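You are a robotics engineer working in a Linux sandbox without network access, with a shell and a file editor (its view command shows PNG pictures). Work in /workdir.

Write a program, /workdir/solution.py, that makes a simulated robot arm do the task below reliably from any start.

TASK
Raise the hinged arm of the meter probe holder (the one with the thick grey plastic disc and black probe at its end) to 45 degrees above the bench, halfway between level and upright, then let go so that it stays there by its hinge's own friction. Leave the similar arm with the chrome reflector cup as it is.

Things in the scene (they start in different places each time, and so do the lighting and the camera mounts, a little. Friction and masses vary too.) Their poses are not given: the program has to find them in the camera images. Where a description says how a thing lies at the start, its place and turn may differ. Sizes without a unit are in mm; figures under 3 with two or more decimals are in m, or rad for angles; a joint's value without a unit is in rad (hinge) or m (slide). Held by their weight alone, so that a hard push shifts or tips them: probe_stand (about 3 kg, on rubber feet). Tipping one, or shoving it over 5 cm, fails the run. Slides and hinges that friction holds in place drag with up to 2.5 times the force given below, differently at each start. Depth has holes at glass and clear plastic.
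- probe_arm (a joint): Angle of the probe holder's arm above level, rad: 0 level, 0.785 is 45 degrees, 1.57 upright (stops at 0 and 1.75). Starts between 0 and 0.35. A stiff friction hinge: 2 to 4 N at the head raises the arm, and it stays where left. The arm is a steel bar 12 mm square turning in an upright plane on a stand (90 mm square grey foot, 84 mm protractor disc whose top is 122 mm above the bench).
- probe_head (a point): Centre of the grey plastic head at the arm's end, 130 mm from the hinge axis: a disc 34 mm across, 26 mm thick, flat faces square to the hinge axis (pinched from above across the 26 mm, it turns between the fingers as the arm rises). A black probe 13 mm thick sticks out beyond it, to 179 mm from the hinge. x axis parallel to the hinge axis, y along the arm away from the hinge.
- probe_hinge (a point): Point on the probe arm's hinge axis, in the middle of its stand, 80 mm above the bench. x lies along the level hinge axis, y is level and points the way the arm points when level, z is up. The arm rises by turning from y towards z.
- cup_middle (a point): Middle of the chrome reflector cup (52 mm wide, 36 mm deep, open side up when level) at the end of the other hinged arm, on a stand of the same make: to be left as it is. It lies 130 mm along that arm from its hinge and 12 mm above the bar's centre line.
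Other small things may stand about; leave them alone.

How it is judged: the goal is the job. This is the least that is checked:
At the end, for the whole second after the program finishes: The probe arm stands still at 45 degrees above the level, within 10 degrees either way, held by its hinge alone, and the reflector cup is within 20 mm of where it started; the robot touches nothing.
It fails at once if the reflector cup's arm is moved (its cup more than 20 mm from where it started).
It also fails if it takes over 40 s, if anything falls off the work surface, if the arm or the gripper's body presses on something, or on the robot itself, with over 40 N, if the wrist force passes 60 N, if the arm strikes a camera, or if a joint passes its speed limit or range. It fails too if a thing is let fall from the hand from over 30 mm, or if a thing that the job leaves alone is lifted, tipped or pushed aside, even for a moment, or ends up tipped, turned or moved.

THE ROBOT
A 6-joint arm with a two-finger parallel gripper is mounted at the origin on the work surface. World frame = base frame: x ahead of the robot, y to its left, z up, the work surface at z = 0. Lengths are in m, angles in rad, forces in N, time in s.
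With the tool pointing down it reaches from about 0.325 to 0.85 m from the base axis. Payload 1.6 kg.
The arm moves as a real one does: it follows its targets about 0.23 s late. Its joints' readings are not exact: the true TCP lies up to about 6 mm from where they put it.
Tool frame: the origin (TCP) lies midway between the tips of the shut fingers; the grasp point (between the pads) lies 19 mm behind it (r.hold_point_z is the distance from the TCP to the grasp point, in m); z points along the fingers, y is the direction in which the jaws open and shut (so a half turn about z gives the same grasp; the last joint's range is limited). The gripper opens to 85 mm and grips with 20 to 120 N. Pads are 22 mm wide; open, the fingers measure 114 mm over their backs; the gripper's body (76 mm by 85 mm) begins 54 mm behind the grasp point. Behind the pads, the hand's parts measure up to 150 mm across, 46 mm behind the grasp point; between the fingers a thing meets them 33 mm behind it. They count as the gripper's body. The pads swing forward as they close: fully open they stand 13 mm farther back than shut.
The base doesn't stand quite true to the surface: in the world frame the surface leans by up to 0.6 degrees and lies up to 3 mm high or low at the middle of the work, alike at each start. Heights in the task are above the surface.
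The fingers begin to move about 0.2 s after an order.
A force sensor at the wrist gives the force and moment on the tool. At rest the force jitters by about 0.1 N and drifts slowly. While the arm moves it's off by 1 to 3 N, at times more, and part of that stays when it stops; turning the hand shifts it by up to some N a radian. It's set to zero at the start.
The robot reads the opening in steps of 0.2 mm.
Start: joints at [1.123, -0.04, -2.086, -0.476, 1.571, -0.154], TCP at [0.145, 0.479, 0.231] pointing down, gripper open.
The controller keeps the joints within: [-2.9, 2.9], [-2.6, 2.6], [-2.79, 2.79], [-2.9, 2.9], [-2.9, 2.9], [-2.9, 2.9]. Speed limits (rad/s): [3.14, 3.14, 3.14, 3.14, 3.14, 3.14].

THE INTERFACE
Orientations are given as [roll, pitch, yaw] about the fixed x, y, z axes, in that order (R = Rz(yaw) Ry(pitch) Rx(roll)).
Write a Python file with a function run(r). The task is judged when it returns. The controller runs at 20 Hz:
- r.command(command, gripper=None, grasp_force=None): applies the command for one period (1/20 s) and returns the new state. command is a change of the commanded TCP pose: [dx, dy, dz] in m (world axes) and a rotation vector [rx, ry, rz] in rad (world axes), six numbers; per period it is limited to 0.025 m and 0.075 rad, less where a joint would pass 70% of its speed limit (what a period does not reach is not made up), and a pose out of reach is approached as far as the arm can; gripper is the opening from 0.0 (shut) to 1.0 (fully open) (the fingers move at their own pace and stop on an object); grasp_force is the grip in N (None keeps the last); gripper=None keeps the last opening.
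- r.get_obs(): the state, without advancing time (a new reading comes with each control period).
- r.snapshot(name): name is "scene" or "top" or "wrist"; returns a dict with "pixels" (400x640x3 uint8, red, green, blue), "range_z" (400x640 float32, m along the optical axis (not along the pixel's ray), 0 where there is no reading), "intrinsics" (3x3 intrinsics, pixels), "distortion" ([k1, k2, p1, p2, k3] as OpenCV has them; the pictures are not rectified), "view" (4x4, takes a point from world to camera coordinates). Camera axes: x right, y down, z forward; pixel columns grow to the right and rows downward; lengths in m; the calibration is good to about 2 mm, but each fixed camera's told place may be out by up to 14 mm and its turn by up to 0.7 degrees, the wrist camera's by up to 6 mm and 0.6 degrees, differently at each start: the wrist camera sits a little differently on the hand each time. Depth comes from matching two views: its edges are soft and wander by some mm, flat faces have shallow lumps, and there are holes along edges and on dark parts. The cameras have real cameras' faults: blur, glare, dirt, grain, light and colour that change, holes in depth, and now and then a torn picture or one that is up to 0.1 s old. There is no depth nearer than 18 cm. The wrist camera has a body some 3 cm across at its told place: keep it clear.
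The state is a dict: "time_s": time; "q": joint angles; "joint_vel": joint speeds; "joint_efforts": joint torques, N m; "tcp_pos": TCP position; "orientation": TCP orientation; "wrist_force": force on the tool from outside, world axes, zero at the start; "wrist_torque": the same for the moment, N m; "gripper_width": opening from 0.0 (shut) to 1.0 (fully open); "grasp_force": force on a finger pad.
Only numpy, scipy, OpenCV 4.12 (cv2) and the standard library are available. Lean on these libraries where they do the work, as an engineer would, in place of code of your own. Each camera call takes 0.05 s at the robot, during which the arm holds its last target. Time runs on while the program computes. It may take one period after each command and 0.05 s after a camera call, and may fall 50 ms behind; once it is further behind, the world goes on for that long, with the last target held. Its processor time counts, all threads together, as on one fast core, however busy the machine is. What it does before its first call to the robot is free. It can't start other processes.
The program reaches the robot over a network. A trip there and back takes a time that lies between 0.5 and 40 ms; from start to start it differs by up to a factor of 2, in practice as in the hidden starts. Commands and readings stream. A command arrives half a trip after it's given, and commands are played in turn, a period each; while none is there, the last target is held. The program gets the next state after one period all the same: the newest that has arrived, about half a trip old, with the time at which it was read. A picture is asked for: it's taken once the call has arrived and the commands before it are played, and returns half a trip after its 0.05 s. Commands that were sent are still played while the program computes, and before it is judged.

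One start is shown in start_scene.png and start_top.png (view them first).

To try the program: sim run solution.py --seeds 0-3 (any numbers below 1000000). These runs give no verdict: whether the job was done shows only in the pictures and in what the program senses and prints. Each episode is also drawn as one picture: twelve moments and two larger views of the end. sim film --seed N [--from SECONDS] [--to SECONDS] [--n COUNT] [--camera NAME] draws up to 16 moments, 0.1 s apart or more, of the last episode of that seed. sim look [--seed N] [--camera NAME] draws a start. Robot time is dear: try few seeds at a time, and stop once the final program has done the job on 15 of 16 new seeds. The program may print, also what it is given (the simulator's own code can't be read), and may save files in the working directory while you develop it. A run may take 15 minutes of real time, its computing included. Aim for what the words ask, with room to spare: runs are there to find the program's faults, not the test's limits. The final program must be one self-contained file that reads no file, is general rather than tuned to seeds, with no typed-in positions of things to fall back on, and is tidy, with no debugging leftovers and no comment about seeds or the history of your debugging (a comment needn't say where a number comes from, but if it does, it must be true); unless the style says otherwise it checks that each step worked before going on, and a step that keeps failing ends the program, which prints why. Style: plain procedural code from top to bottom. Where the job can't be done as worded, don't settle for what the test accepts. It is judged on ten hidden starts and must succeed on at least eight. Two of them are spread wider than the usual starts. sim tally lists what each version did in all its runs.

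View /workdir/start_scene.png

View /workdir/start_top.png

```bash
cd /workdir; ls -la; sim --help; nproc; python3 -c "import matplotlib; print(matplotlib.__version__)"
```

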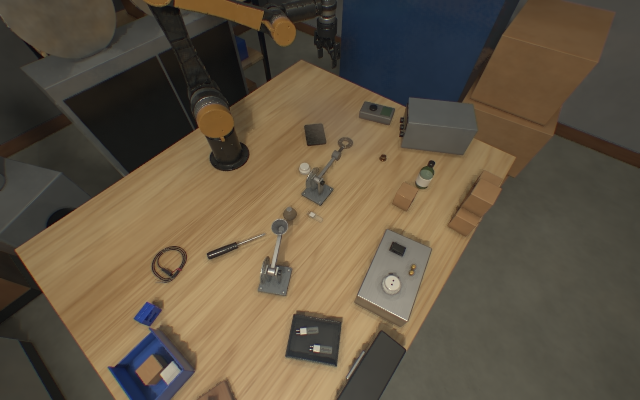

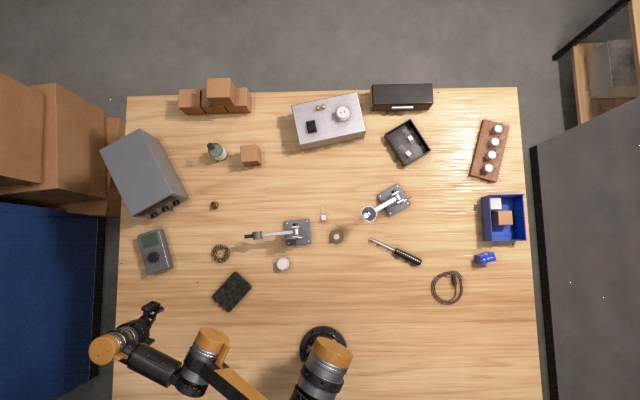

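```text
total 616
drwxr-xr-x  3 agent agent   4096 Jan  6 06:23 .
drwxr-xr-x 23 root  root    4096 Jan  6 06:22 ..
drwxr-xr-x  2 agent agent   4096 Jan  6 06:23 pics
-rw-r--r--  1 agent agent 279420 Jan  1  1970 start_scene.png
-rw-r--r--  1 agent agent 332985 Jan  1  1970 start_top.png
usage: sim [-h] {run,look,film,tally} ...

positional arguments:
  {run,look,film,tally}

options:
  -h, --help            show this help message and exit
4
Traceback (most recent call last):
  File "<string>", line 1, in <module>
    import matplotlib; print(matplotlib.__version__)
    ^^^^^^^^^^^^^^^^^
ModuleNotFoundError: No module named 'matplotlib'
```

```bash
cd /workdir; sim run --help; sim look --help; sim film --help; sim tally; for s in 1 2 3 4 5 6; do sim look --seed $s --camera top; done; ls pics
```

```text
usage: sim run [-h] [--seeds SEEDS] [--film] program

positional arguments:
  program

options:
  -h, --help     show this help message and exit
  --seeds SEEDS
  --film
usage: sim look [-h] [--seed SEED] [--camera CAMERA]

options:
  -h, --help       show this help message and exit
  --seed SEED
  --camera CAMERA
usage: sim film [-h] [--seed SEED] [--from START] [--to STOP] [--n N]
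                [--camera CAMERA]

options:
  -h, --help       show this help message and exit
  --seed SEED
  --from START
  --to STOP
  --n N
  --camera CAMERA
no runs yet
picture: /workdir/pics/look_1.png
picture: /workdir/pics/look_2.png
picture: /workdir/pics/look_3.png
picture: /workdir/pics/look_4.png
picture: /workdir/pics/look_5.png
picture: /workdir/pics/look_6.png
look_1.png
look_2.png
look_3.png
look_4.png
look_5.png
look_6.png
```

```bash
cd /workdir; python3 -c "
import cv2,numpy as np
ims=[cv2.imread(f'pics/look_{i}.png') for i in range(1,7)]
print(ims[0].shape)
cv2.imwrite('m.png',np.vstack([np.hstack(ims[i:i+2]) for i in (0,2,4)]))"
```

View /workdir/m.png

```text
(400, 640, 3)
```

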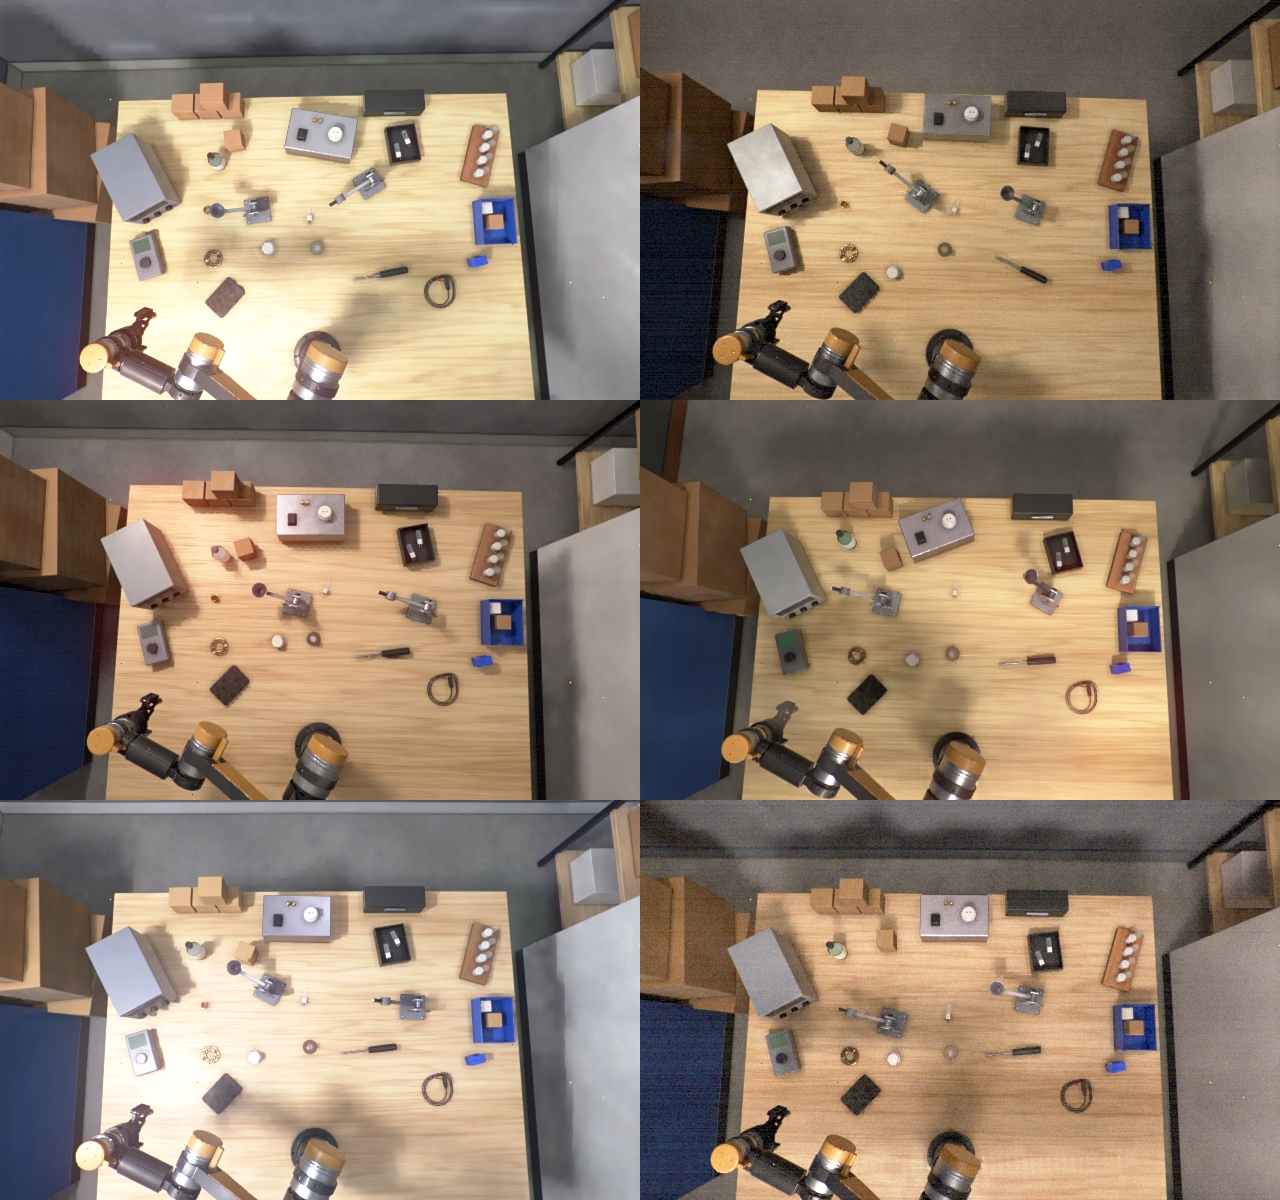

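```bash
cd /workdir; mkdir -p data; cat > collect.py <<'E'
import numpy as np, pickle, time, os
from scipy.spatial.transform import Rotation as Rot
def run(r):
    o=r.get_obs(); print(o, r.hold_point_z)
    D={'obs':o}
    for n in ('top','scene','wrist'):
        D[n]=[r.snapshot(n) for _ in range(3)]
        print(n,D[n][0]['intrinsics'],D[n][0]['distortion'],np.linalg.inv(D[n][0]['view']))
    p=np.array(o['tcp_pos']);R=Rot.from_euler('xyz',o['orientation'])
    T=np.eye(4);T[:3,:3]=R.as_matrix();T[:3,3]=p
    print(np.linalg.inv(T)@np.linalg.inv(D['wrist'][0]['view']))
    D['w']=[]
    for g in ([.35,.35,.3],[.47,.2,.28],[.47,-.15,.28]):
        g=np.array(g);n=40
        for i in range(n): r.command([*((g-p)/n),0,0,0])
        p=g
        for i in range(12): o=r.command([0]*6)
        print(o['tcp_pos'],o['q'])
        D['w'].append((o,r.snapshot('wrist')))
    pickle.dump(D,open(f'/workdir/data/c{len(os.listdir("/workdir/data"))}.pkl','wb'))
E
sim run collect.py --seeds 1; ls data
```

```text
seed 1: ran (9.83 s)
  peaks (forces smoothed over 0.04 s; joint_speed as a share of its limit): {'wrist_N': 1.51, 'joint_speed': 0.14}
  printed:
    {'time_s': 0.0, 'q': array([ 1.12435796, -0.03976573, -2.08869883, -0.47342877,  1.57099874,
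           -0.15378986]), 'joint_vel': array([-0.0007859 ,  0.00044885, -0.0033413 , -0.00017328,  0.00426636,
            0.00313657]), 'joint_efforts': array([-1.24713232e-02, -1.97198712e+01,  1.66509299e+01, -4.33163165e+00,
            4.93455658e-02,  5.15753787e-02]), 'tcp_pos': array([0.14357945, 0.47747431, 0.22960801]), 'orientation': array([-3.14067144,  0.00462143,  1.27814948]), 'wrist_force': array([0., 0., 0.]), 'wrist_torque': array([0.00587462, 0.00391619, 0.00221362]), 'grasp_force': 0.0, 'gripper_width': 1.0008899297423888} 0.0187
    top [[361.63333333   0.         319.85      ]
     [  0.         361.21666667 198.54166667]
     [  0.           0.           1.        ]] [-0.05389  0.05909 -0.00084  0.00067 -0.01916] [[-0.01977733 -0.99145729  0.1289236   0.36964566]
     [-0.99978357  0.02044429  0.00385182 -0.00682002]
     [-0.00645466 -0.12881952 -0.99164705  1.3070284 ]
     [ 0.          0.          0.          1.        ]]
    scene [[280.59259259   0.         319.5       ]
     [  0.         280.59259259 199.5       ]
     [  0.           0.           1.        ]] [ 0.003  -0.0001  0.      0.      0.    ] [[ 0.81580427  0.47602654 -0.3284237   0.81511387]
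     [ 0.57831322 -0.66740395  0.46917564 -0.424565  ]
     [ 0.00414879 -0.57268726 -0.81976344  0.88083993]
     [ 0.          0.          0.          1.        ]]
    wrist [[358.5          0.         319.5       ]
     [  0.         356.98888889 199.5       ]
     [  0.           0.           1.        ]] [-0.08833  0.055    0.       0.       0.     ] [[ 9.57407282e-01 -2.74235155e-01 -9.03680038e-02  1.44202388e-01]
     [-2.88740875e-01 -9.09374465e-01 -2.99444134e-01  5.59973312e-01]
     [-6.02463570e-05  3.12782931e-01 -9.49824633e-01  3.71468881e-01]
     [ 0.00000000e+00  0.00000000e+00  0.00000000e+00  1.00000000e+00]]
    [[-2.64304474e-04 -9.51259963e-01 -3.08390035e-01  7.85147152e-02]
     [ 9.99999595e-01 -5.16560142e-04  7.36335773e-04 -2.33344975e-02]
     [-8.59748740e-04 -3.08389715e-01  9.51259714e-01 -1.42203799e-01]
     [ 0.00000000e+00  0.00000000e+00  0.00000000e+00  1.00000000e+00]]
    [0.35116263 0.35100546 0.30163292] [ 0.63067184 -0.12478371 -1.94387579 -0.24825275  1.56992659 -0.64637716]
    [0.47116338 0.20097752 0.28171951] [ 0.25349148 -0.0638344  -1.9497063  -0.31509152  1.56986835 -1.02350088]
    [ 0.47104982 -0.14864855  0.28164479] [-0.46113403 -0.11585009 -1.9966058  -0.3098101   1.5702479  -1.73831115]
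seed 1 drawn, picture: /workdir/pics/film_1_1.png
1 run
c0.pkl
```

```bash
cd /workdir; cat > vis.py <<'E'
import pickle,cv2,numpy as np
def cloud(s):
    K=s['intrinsics'];z=s['range_z']
    u,v=np.meshgrid(np.arange(640.),np.arange(400.))
    n=cv2.undistortPoints(np.stack([u,v],-1).reshape(-1,1,2),K,np.array(s['distortion'])).reshape(400,640,2)
    P=np.dstack([n*z[...,None],z]);T=np.linalg.inv(s['view'])
    return P@T[:3,:3].T+T[:3,3]
def hv(s,m=.16):
    P=cloud(s);h=cv2.applyColorMap((np.clip((P[...,2]+.01)/m,0,1)*255).astype('u1'),cv2.COLORMAP_TURBO);h[s['range_z']==0]=0
    return np.hstack([s['pixels'][...,::-1],h])
if __name__=='__main__':
    D=pickle.load(open('data/c0.pkl','rb'))
    cv2.imwrite('m.png',np.vstack([hv(D['top'][0]),hv(D['scene'][0])]))
    cv2.imwrite('m2.png',np.vstack([hv(s) for o,s in D['w']]))
E
python3 vis.py
```

View /workdir/m.png

View /workdir/m2.png

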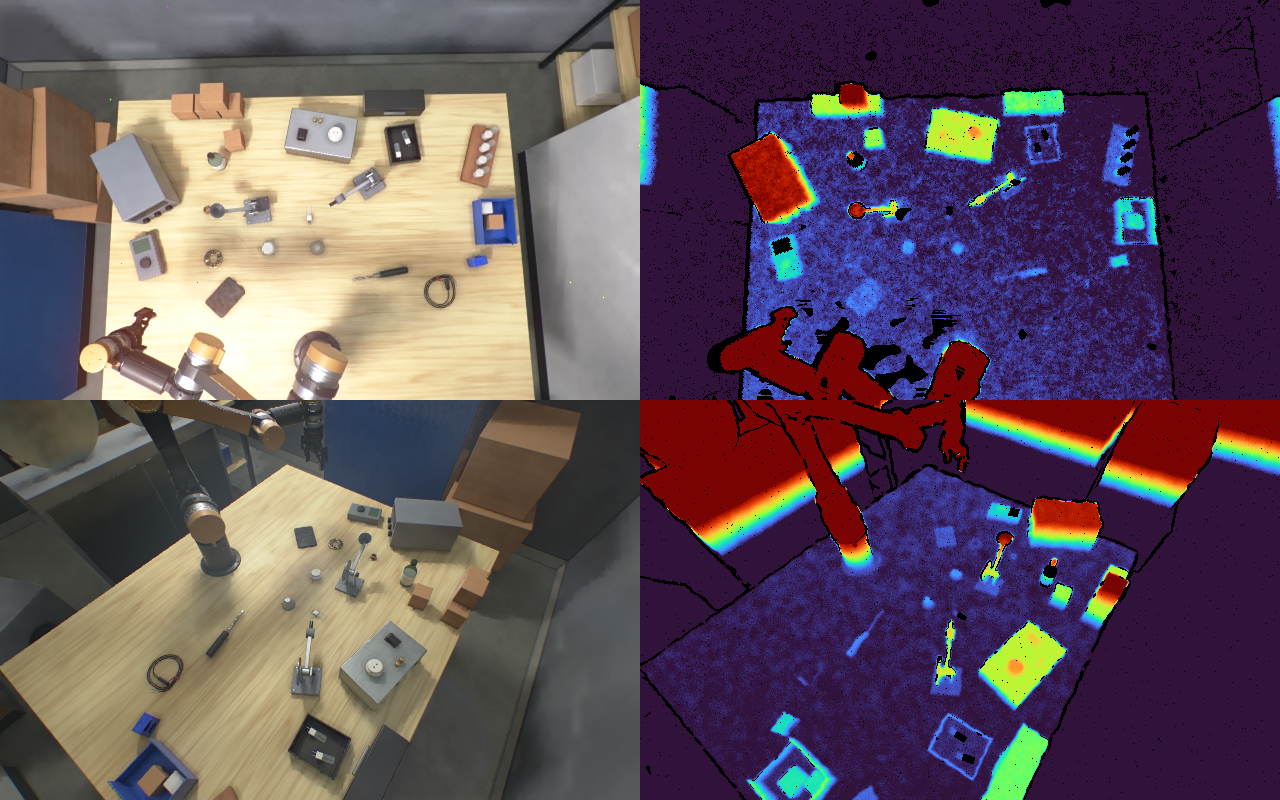

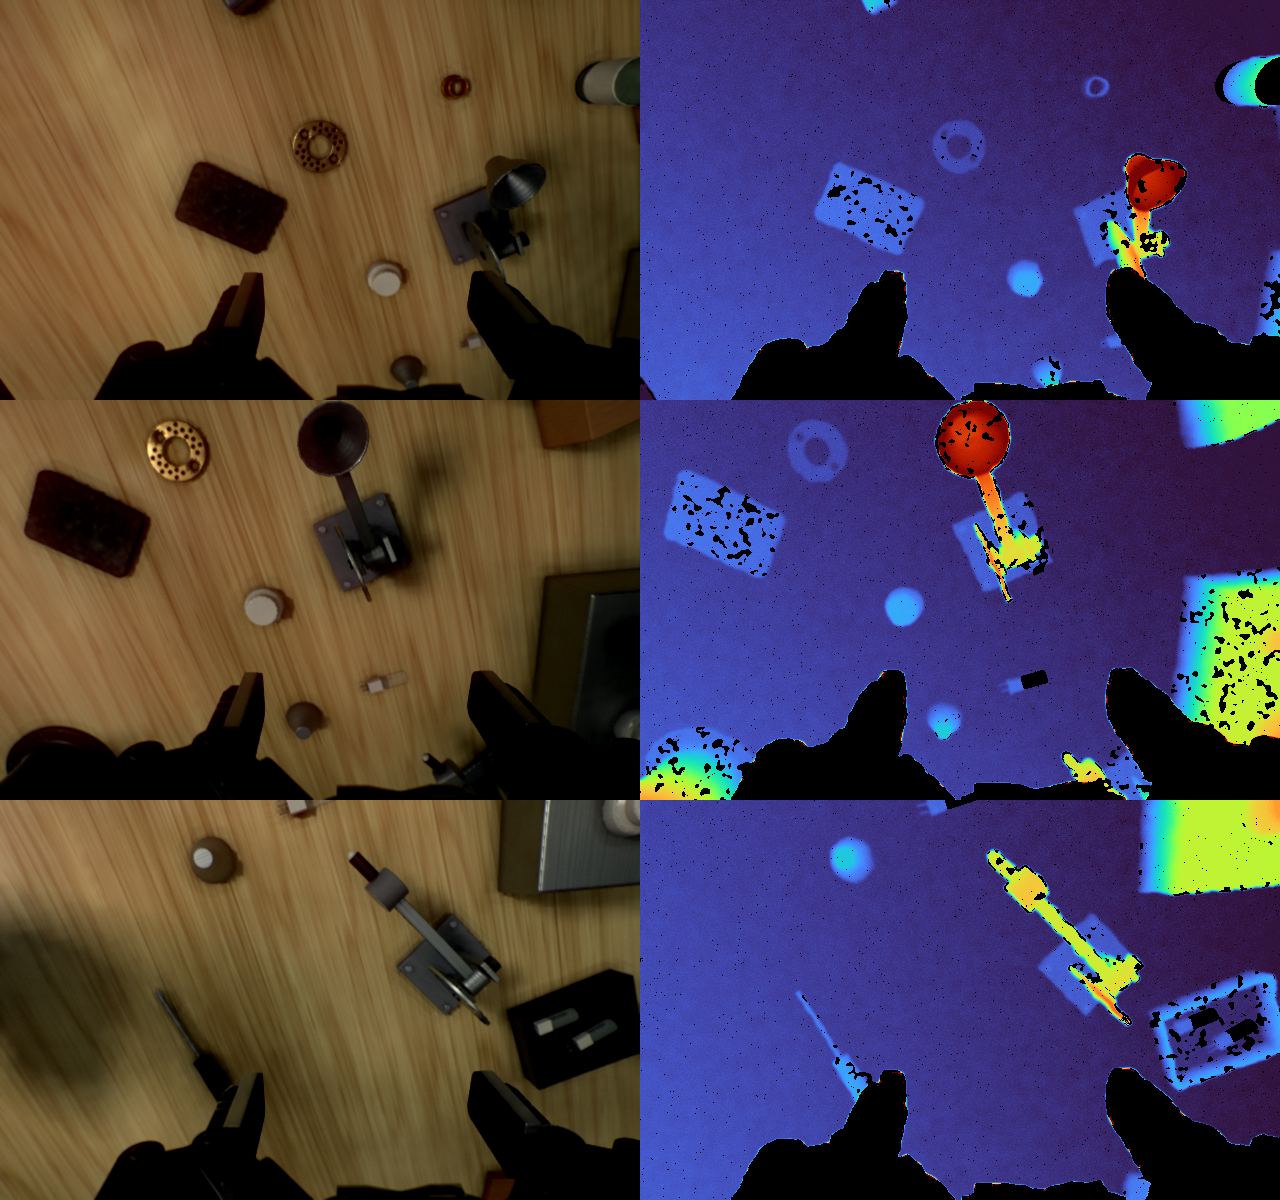

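```bash
cd /workdir; cat > g.py <<'E'
from vis import *
D=pickle.load(open('data/c0.pkl','rb'))
def level(P,ok):
    Q=P[ok&(abs(P[...,2])<.025)][::7]
    m=np.ones(len(Q),bool)
    for t in (.01,.005,.003,.003):
        A=np.c_[Q[:,:2],np.ones(len(Q))];c=np.linalg.lstsq(A[m],Q[m,2],rcond=None)[0];m=abs(A@c-Q[:,2])<t
    print(c);P=P.copy();P[...,2]-=P[...,0]*c[0]+P[...,1]*c[1]+c[2];return P
out=[]
for s,c0 in ((D['w'][2][1],(.58,-.13)),(D['w'][1][1],(.5,.25))):
    ok=s['range_z']>0;P=level(cloud(s),ok)
    m=ok&(np.hypot(P[...,0]-c0[0],P[...,1]-c0[1])<.14)&(P[...,2]>.005)
    Q=P[m];C=s['pixels'][m][:,::-1]
    H=Q[Q[:,2]>.07][:,:2]
    vx,vy,x0,y0=cv2.fitLine(H.astype('f4'),cv2.DIST_L1,0,.01,.01).ravel()
    d=np.array([vx,vy])*np.sign(vy);print(d,x0,y0)
    y=(Q[:,:2]-[x0,y0])@d;x=(Q[:,:2]-[x0,y0])@[d[1],-d[0]]
    im=np.full((900,900,3),255,'u1')
    for k in range(0,900,30): im[k]=220;im[:,k]=220
    col=cv2.applyColorMap((np.clip(Q[:,2]/.16,0,1)*255).astype('u1')[:,None],cv2.COLORMAP_TURBO)[:,0]
    for i in np.argsort(Q[:,2]):
        cv2.circle(im,(int(450+y[i]*3000),int(210+x[i]*3000)),1,col[i].tolist(),-1)
        cv2.circle(im,(int(450+y[i]*3000),int(900-Q[i,2]*3000)),1,(0,0,255) if abs(x[i])>.016 else (0,0,0),-1)
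    out.append(im)
cv2.imwrite('m.png',np.hstack(out))
a=D['w'][2][1]['pixels'][30:240,320:530,::-1];b=D['top'][0]['pixels'][150:220,320:390,::-1]
cv2.imwrite('m2.png',np.hstack([cv2.resize(cv2.convertScaleAbs(a,alpha=1.8),(840,840),interpolation=cv2.INTER_CUBIC),cv2.resize(b,(840,840),interpolation=cv2.INTER_CUBIC)]))
E
python3 g.py
```

View /workdir/m.png

View /workdir/m2.png

```text
[-0.01693479 -0.00169633  0.00392697]
[0.9852744  0.17098063] 0.6886062 -0.10499717
[-0.01677983 -0.00887392  0.0050719 ]
[-0.11333518  0.9935568 ] 0.49490866 0.2688486
```

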